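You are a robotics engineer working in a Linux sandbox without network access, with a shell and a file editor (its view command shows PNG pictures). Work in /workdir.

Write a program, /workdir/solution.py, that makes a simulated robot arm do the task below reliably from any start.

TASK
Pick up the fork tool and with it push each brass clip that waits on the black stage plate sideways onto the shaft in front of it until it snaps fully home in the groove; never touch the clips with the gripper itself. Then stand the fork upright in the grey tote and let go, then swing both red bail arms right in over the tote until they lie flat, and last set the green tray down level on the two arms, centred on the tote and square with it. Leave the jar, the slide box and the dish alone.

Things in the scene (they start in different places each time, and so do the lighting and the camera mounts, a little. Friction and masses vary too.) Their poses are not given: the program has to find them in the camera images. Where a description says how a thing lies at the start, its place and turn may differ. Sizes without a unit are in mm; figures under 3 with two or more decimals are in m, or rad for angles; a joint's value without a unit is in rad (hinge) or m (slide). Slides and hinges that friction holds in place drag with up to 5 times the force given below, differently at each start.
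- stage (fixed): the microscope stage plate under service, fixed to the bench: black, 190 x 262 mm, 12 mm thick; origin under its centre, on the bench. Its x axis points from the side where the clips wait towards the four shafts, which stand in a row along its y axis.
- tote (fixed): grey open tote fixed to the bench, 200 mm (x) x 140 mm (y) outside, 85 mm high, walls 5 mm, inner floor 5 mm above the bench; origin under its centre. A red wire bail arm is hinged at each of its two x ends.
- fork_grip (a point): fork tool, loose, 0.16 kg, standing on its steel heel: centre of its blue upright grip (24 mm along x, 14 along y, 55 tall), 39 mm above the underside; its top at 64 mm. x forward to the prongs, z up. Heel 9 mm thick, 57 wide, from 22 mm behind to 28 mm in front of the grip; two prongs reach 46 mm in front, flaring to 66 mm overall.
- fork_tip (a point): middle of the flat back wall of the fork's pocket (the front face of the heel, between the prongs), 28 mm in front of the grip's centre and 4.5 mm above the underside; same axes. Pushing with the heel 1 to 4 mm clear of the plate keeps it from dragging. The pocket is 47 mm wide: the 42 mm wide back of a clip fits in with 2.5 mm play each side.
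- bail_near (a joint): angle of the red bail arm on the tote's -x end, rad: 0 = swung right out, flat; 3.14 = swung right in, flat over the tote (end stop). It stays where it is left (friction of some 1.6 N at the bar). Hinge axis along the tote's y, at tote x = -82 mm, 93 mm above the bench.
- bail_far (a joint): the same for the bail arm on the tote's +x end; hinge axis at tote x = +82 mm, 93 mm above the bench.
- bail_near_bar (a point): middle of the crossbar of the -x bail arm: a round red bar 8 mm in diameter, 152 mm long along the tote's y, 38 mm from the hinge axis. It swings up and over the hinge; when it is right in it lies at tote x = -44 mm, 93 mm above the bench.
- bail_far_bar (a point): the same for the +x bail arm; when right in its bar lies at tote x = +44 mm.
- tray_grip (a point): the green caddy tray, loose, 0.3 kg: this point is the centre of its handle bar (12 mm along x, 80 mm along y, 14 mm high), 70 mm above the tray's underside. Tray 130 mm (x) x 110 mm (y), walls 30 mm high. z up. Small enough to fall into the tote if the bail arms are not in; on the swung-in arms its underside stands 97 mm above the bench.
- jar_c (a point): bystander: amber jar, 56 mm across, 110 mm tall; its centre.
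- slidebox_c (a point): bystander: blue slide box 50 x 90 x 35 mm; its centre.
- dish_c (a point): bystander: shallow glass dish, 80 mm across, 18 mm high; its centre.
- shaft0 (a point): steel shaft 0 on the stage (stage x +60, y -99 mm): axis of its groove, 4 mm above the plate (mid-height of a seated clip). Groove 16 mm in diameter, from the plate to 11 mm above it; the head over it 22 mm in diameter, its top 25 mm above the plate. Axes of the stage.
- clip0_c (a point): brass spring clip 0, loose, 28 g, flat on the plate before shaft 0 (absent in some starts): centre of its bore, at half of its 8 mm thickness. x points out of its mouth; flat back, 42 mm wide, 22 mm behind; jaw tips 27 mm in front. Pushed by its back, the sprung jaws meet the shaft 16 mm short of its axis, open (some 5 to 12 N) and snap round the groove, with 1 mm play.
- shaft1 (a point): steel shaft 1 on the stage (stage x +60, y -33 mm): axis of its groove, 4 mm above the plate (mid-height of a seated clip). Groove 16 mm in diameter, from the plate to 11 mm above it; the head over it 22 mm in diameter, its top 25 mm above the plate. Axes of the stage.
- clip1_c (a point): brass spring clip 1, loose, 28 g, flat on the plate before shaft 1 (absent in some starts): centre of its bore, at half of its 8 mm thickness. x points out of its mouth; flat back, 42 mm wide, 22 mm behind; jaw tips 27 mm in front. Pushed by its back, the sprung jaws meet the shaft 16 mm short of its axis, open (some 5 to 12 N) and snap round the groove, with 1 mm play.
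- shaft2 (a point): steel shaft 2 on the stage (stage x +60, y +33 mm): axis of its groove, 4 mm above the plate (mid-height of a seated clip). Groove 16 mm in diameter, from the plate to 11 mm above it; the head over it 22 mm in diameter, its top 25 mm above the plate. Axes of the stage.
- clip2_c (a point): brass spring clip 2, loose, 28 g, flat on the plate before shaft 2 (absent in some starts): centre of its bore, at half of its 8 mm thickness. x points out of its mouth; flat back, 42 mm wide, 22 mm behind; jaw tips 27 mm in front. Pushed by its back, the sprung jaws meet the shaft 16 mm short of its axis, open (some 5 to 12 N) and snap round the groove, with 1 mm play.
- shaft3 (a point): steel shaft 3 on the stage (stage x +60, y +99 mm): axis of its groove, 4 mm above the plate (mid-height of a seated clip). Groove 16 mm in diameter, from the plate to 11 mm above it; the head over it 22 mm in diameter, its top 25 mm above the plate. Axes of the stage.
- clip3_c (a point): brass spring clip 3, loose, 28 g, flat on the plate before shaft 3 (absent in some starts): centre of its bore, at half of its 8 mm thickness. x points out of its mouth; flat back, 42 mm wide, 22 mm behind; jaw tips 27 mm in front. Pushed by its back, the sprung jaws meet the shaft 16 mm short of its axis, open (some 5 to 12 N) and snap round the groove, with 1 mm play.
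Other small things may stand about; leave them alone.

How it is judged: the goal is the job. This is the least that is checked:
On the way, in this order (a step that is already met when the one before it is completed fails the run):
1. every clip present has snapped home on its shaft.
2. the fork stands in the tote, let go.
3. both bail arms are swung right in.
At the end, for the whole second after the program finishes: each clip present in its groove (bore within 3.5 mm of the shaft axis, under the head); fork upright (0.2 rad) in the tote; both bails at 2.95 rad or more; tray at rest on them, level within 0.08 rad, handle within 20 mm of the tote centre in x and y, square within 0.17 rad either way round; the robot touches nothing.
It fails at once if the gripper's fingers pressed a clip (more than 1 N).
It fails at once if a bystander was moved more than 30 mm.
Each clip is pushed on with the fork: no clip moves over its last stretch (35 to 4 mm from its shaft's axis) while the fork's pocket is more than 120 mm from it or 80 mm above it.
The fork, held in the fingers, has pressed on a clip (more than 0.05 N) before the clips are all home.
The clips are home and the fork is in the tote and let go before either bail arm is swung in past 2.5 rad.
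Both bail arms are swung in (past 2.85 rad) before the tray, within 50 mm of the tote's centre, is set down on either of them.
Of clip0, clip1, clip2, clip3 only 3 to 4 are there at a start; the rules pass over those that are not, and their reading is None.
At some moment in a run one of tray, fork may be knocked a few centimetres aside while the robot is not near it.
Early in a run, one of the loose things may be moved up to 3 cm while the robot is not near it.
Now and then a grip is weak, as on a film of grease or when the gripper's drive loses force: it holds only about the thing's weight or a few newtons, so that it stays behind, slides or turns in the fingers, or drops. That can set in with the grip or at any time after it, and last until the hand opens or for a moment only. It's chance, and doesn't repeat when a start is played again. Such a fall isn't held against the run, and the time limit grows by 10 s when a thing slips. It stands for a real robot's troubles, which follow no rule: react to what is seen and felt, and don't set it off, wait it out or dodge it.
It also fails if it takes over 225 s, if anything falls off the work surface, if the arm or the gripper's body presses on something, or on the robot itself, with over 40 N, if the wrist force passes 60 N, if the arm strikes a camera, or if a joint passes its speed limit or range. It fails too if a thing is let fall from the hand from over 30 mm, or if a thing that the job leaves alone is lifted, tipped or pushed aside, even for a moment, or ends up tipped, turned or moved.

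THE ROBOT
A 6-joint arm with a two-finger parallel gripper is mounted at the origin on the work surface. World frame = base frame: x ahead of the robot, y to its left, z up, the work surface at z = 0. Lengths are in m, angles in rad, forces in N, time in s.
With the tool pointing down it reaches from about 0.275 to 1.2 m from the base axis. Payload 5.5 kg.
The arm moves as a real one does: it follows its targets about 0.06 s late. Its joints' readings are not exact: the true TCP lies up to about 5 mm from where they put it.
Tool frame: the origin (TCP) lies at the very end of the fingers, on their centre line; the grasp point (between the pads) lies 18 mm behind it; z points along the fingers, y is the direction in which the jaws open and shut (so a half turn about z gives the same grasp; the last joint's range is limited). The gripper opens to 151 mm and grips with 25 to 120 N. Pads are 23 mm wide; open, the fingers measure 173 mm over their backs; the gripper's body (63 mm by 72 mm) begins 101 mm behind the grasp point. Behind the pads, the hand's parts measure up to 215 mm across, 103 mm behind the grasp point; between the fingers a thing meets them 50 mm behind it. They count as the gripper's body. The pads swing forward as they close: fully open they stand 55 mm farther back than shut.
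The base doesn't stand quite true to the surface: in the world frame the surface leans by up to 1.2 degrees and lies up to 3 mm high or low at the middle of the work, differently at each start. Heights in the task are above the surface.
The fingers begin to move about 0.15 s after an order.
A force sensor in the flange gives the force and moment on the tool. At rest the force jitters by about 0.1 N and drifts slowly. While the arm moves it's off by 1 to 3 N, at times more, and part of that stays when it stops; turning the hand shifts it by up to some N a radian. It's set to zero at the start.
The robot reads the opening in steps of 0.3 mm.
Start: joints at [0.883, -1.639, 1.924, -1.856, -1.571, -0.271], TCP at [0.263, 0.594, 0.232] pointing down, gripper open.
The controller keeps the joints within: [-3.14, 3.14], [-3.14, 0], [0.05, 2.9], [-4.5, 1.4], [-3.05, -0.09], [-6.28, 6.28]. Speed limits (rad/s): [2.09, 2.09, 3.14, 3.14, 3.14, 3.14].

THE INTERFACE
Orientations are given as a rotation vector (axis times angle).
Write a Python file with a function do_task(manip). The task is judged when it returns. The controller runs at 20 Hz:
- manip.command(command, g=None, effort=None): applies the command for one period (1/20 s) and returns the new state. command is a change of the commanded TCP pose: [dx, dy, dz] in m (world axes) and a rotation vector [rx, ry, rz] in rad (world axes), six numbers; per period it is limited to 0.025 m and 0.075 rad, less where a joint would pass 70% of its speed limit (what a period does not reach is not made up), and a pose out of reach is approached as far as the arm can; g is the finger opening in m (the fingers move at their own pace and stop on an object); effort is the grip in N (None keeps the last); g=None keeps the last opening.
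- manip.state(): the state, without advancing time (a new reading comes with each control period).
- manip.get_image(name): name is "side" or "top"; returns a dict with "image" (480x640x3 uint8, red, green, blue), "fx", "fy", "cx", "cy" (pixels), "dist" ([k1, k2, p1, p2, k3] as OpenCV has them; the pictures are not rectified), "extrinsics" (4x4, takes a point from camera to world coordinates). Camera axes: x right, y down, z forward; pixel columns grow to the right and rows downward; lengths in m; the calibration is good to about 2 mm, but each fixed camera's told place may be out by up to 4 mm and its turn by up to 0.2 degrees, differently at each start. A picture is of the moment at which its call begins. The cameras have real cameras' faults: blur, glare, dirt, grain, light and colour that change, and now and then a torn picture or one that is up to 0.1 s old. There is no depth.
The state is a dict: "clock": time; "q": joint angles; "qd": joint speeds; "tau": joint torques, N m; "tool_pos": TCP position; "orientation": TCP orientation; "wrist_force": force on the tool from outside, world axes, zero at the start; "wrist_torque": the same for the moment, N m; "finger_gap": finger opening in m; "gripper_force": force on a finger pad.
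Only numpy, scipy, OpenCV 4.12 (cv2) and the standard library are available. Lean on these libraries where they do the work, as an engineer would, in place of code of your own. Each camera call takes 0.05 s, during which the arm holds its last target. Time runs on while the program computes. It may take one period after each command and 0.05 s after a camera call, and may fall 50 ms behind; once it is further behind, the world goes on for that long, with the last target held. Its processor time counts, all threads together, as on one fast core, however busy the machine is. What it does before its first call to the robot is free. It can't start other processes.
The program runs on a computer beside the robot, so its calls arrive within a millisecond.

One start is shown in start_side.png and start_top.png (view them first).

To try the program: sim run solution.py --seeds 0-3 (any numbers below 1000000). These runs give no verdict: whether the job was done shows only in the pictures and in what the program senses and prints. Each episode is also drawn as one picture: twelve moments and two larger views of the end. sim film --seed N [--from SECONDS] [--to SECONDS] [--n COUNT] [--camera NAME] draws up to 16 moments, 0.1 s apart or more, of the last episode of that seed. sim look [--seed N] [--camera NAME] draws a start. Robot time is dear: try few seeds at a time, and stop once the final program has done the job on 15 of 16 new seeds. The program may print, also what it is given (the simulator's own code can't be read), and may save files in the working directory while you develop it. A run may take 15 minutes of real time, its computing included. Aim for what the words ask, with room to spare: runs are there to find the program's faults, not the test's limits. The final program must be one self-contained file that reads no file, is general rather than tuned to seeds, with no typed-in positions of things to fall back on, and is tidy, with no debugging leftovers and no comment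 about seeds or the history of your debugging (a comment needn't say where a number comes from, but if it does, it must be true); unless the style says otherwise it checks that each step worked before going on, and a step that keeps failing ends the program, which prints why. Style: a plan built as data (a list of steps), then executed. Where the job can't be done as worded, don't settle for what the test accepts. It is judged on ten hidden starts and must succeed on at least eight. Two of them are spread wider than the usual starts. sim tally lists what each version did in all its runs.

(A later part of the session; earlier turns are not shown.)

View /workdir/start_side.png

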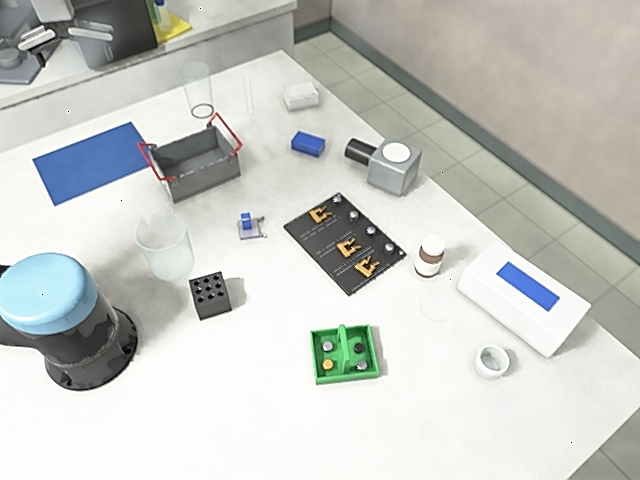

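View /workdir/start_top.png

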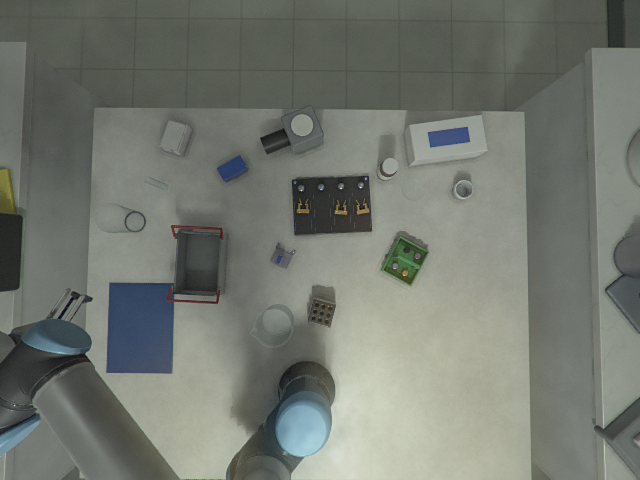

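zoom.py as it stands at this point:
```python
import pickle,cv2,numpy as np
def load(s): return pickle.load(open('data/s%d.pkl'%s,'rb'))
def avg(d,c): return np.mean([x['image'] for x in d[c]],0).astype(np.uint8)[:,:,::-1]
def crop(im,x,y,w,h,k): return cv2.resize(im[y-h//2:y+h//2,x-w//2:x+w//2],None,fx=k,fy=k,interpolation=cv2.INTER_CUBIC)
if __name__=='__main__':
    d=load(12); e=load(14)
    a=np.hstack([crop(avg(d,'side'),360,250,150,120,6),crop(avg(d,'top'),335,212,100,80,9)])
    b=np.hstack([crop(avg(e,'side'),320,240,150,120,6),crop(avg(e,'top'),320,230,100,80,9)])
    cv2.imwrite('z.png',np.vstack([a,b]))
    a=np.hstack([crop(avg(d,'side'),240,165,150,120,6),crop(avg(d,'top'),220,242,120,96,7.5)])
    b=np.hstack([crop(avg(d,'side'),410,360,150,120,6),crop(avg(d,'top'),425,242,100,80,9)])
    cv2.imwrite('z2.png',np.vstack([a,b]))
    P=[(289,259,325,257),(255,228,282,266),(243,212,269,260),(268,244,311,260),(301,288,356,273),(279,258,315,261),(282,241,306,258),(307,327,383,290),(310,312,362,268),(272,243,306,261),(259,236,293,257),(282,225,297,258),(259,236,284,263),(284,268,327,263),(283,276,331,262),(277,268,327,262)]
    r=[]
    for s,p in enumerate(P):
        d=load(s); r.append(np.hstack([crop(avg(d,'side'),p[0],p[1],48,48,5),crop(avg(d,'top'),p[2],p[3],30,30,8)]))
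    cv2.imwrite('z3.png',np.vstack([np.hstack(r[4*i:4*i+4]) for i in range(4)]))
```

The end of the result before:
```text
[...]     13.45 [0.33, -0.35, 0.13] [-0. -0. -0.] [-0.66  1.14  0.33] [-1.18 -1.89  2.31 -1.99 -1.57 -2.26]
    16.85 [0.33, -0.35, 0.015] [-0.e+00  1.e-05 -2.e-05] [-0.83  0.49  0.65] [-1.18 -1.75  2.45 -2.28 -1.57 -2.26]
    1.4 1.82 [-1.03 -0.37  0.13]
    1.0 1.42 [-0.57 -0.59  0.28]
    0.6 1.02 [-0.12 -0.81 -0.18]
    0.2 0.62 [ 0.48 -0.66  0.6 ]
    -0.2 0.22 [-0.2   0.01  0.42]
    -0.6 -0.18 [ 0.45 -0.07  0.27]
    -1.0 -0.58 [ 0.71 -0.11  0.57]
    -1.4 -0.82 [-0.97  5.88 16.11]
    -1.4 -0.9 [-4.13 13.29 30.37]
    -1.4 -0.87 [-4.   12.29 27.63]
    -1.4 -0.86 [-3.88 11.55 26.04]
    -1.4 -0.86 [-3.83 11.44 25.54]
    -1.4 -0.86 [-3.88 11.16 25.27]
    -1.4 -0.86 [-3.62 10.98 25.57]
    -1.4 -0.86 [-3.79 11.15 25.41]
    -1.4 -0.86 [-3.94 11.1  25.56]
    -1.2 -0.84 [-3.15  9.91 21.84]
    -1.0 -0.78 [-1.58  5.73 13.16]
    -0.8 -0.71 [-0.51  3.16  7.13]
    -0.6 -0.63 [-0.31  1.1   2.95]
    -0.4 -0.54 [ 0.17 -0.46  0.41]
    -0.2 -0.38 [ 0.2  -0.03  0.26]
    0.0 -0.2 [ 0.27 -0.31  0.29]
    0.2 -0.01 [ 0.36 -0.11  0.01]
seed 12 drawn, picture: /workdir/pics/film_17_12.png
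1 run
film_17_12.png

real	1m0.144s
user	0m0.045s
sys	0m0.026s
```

```bash
cd /workdir; python3 - <<'E'
import pickle,cv2,numpy as np
log,ims=pickle.load(open('data/exp1.pkl','rb'))
cv2.imwrite('z.png',np.vstack([np.hstack([ims[i][c]['image'][:,:,::-1] for i in r]) for r,c in (((0,1,2),1),((0,1,2),2),((3,4,5),1),((3,4,5),2))]))
cv2.imwrite('z2.png',np.hstack([cv2.resize(ims[i][1]['image'][220:460,190:380,::-1],None,fx=3.3,fy=3.3,interpolation=cv2.INTER_CUBIC) for i in (5,6,7)]))
print([round(l['finger_gap']*1e3,1) for l in log[:40]])
print([(round(l['finger_gap']*1e3,1),round(l['gripper_force'])) for l in log if 13.4<l['clock']<15.8])
np.set_printoptions(linewidth=200,suppress=True)
for l in log[-64:-24]: print(l['wrist_force'].round(2),l['wrist_torque'].round(3))
E
```

View /workdir/z.png

View /workdir/z2.png

```text
[150.7, 150.7, 150.7, 146.3, 140.9, 134.4, 127.0, 118.6, 109.6, 99.8, 89.5, 80.5, 72.6, 64.5, 56.6, 48.4, 45.2, 44.9, 44.9, 44.9, 44.9, 44.9, 44.9, 44.9, 44.9, 44.9, 44.9, 44.9, 44.9, 44.9, 44.9, 44.9, 44.9, 44.9, 44.9, 44.9, 44.9, 44.9, 44.9, 44.9]
[(44.9, 0), (44.9, 0), (44.9, 0), (44.9, 0), (38.6, 0), (30.7, 0), (22.6, 0), (15.2, 0), (14.1, 0), (13.9, 0), (13.9, 0), (13.9, 0), (13.9, 0), (13.9, 0), (13.9, 0), (13.9, 0), (13.9, 0), (13.9, 0), (13.9, 0), (13.9, 0), (13.9, 0), (13.9, 0), (13.9, 0), (13.9, 0), (13.9, 0), (13.9, 0), (13.9, 0), (13.9, 0), (13.9, 0), (7.6, 0), (0.8, 0), (0.0, 0), (0.0, 0), (0.0, 0), (0.0, 0), (0.0, 0), (0.0, 0), (0.0, 0), (-0.0, 0), (0.0, 0), (0.0, 0)]
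[-0.66  0.86 -0.41] [ 0.052 -0.03   0.003]
[-0.62  0.37 -0.83] [ 0.036 -0.047  0.018]
[-0.85  0.51  0.48] [ 0.004 -0.074  0.006]
[-0.64  0.18  0.74] [ 0.004 -0.063  0.011]
[-0.86  0.52  0.3 ] [ 0.006 -0.062 -0.001]
[-0.5   0.67  0.82] [ 0.019 -0.057  0.001]
[-0.83  0.49  0.65] [ 0.013 -0.05   0.004]
[-0.65  0.47  1.34] [ 0.005 -0.053  0.009]
[-0.26  0.46  0.86] [ 0.009 -0.052  0.011]
[-0.91  0.35  0.08] [ 0.    -0.064  0.018]
[-0.43 -0.2   0.59] [ 0.027 -0.06   0.019]
[-0.78  0.5   0.04] [ 0.014 -0.07   0.018]
[-1.17 -0.23  0.  ] [ 0.01  -0.067  0.027]
[-1.15  0.3   0.03] [ 0.005 -0.061  0.008]
[-1.09  0.56  0.2 ] [-0.017 -0.082  0.03 ]
[-1.1   0.33 -0.2 ] [ 0.003 -0.092  0.044]
[-0.82  0.64  0.02] [ 0.001 -0.088  0.014]
[-1.71  0.45  0.13] [-0.002 -0.06   0.018]
[-1.37  0.21  0.23] [-0.006 -0.085  0.033]
[-1.29  0.06  0.23] [-0.001 -0.066  0.033]
[-0.46  0.35  0.18] [ 0.003 -0.074  0.032]
[-0.72 -0.19  0.54] [ 0.023 -0.055  0.03 ]
[-1.14  0.27  0.66] [ 0.011 -0.054  0.021]
[-0.83 -0.4   0.95] [ 0.037 -0.063  0.04 ]
[-1.57 -0.28  0.53] [ 0.018 -0.076  0.029]
[-1.14  0.36  0.71] [ 0.02  -0.087  0.008]
[-1.43 -0.04  0.31] [ 0.019 -0.083  0.035]
[-1.09  0.11  0.44] [ 0.023 -0.076  0.027]
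[-1.15  0.56  1.01] [ 0.019 -0.08   0.024]
[-0.99  0.06  1.19] [ 0.028 -0.071  0.029]
[-1.25  0.32  0.97] [ 0.012 -0.068  0.022]
[-1.32  0.55  0.53] [-0.    -0.077  0.028]
[-1.08 -0.07  0.26] [ 0.006 -0.076  0.015]
[-1.24  0.62  0.53] [ 0.017 -0.083  0.036]
[-1.34  0.54  0.78] [ 0.002 -0.076  0.016]
[-0.71  0.91  0.63] [-0.003 -0.084  0.017]
[-1.14  0.38  0.59] [ 0.006 -0.076  0.016]
[-0.86  0.54  0.91] [ 0.022 -0.06   0.023]
[-0.96  0.37  0.78] [ 0.011 -0.066  0.021]
[-1.23  0.85  0.25] [ 0.007 -0.075  0.028]
```

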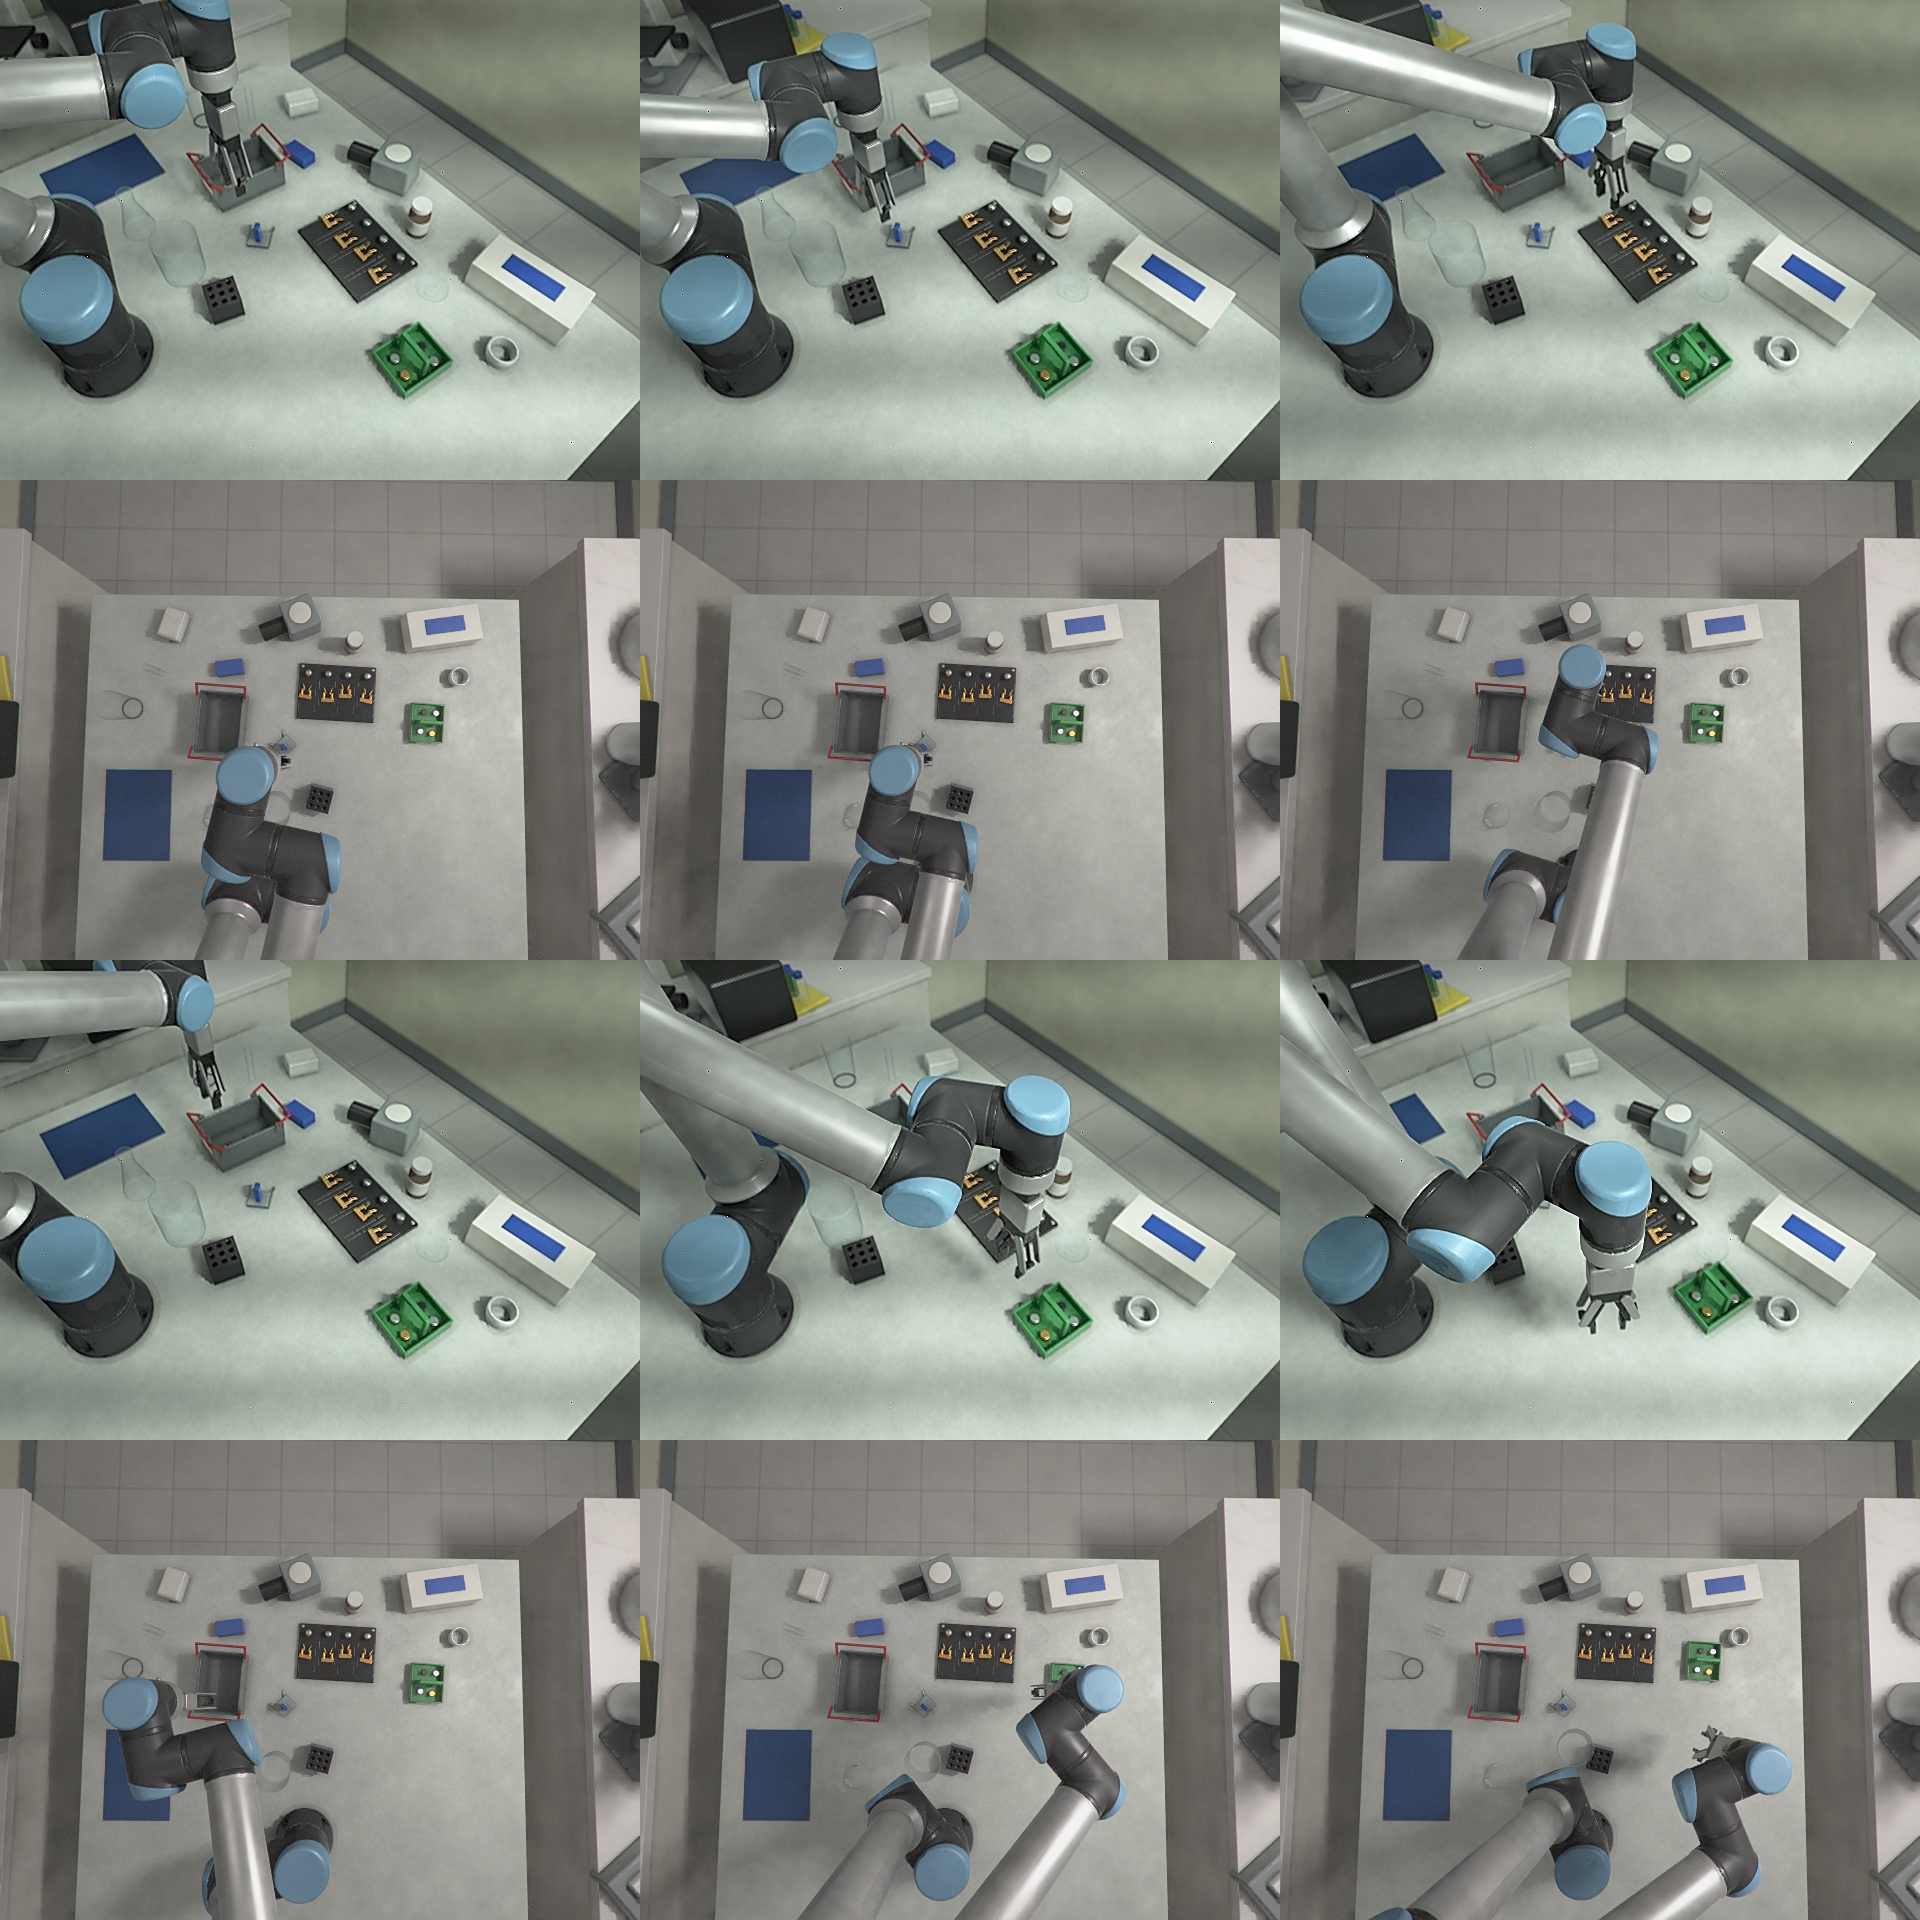

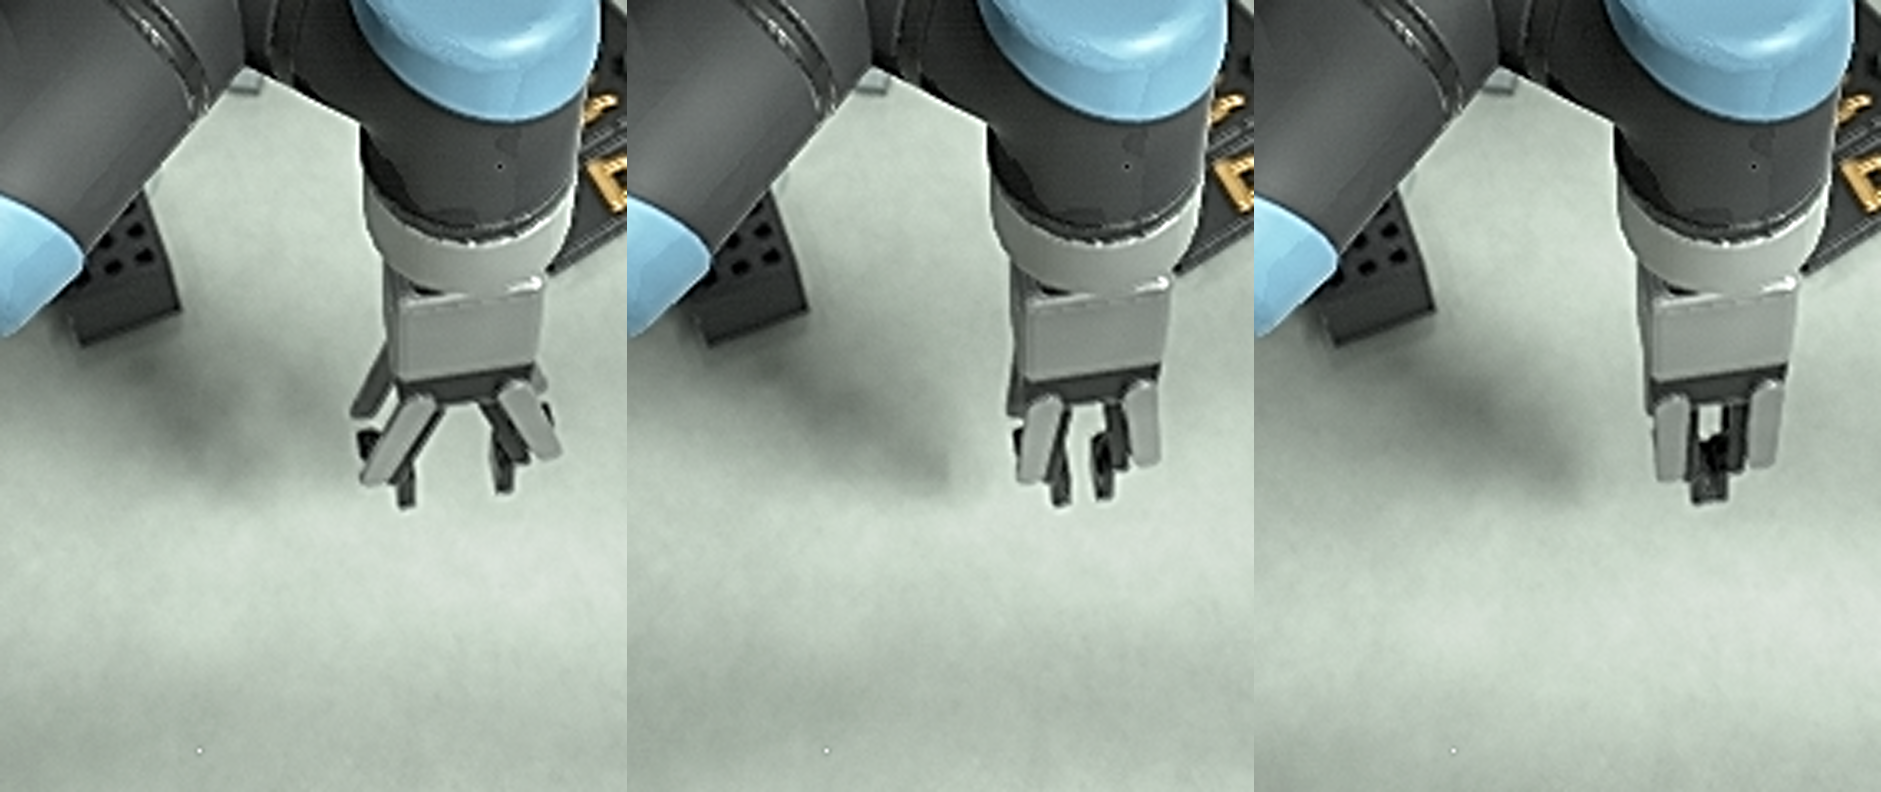

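```bash
cd /workdir; cat > feat.py <<'E'
from zoom import *
def feats(im):
    im=im.astype(np.float32); w=np.median(im[150:350,150:500].reshape(-1,3),0); im=im/w
    r,g,b=im[...,0],im[...,1],im[...,2]; 
    m=im.max(2)+.15
    return [ (b-np.maximum(r,g))/m, (g-np.maximum(r,b))/m, (r-g-np.abs(g-b))/m, (np.minimum(r,1.3*g)-b)]
rows=[]
for s in (0,2,3,4,9,11,15):
    d=load(s); row=[]
    for c,sl in (('top',np.s_[150:320,170:460]),('side',np.s_[110:420,160:460])):
        im=np.median([x['image'] for x in d[c][:5]],0)
        F=feats(im)
        v=np.dstack([F[0],F[1],F[2]])[sl]*600; v2=np.dstack([F[3]]*3)[sl]*400
        for q in (v,v2): row.append(cv2.resize(np.clip(q,0,255).astype(np.uint8),(int(q.shape[1]*280/q.shape[0]),280)))
    rows.append(np.hstack(row))
cv2.imwrite('z.png',np.vstack(rows))
E
python3 feat.py
```

View /workdir/z.png

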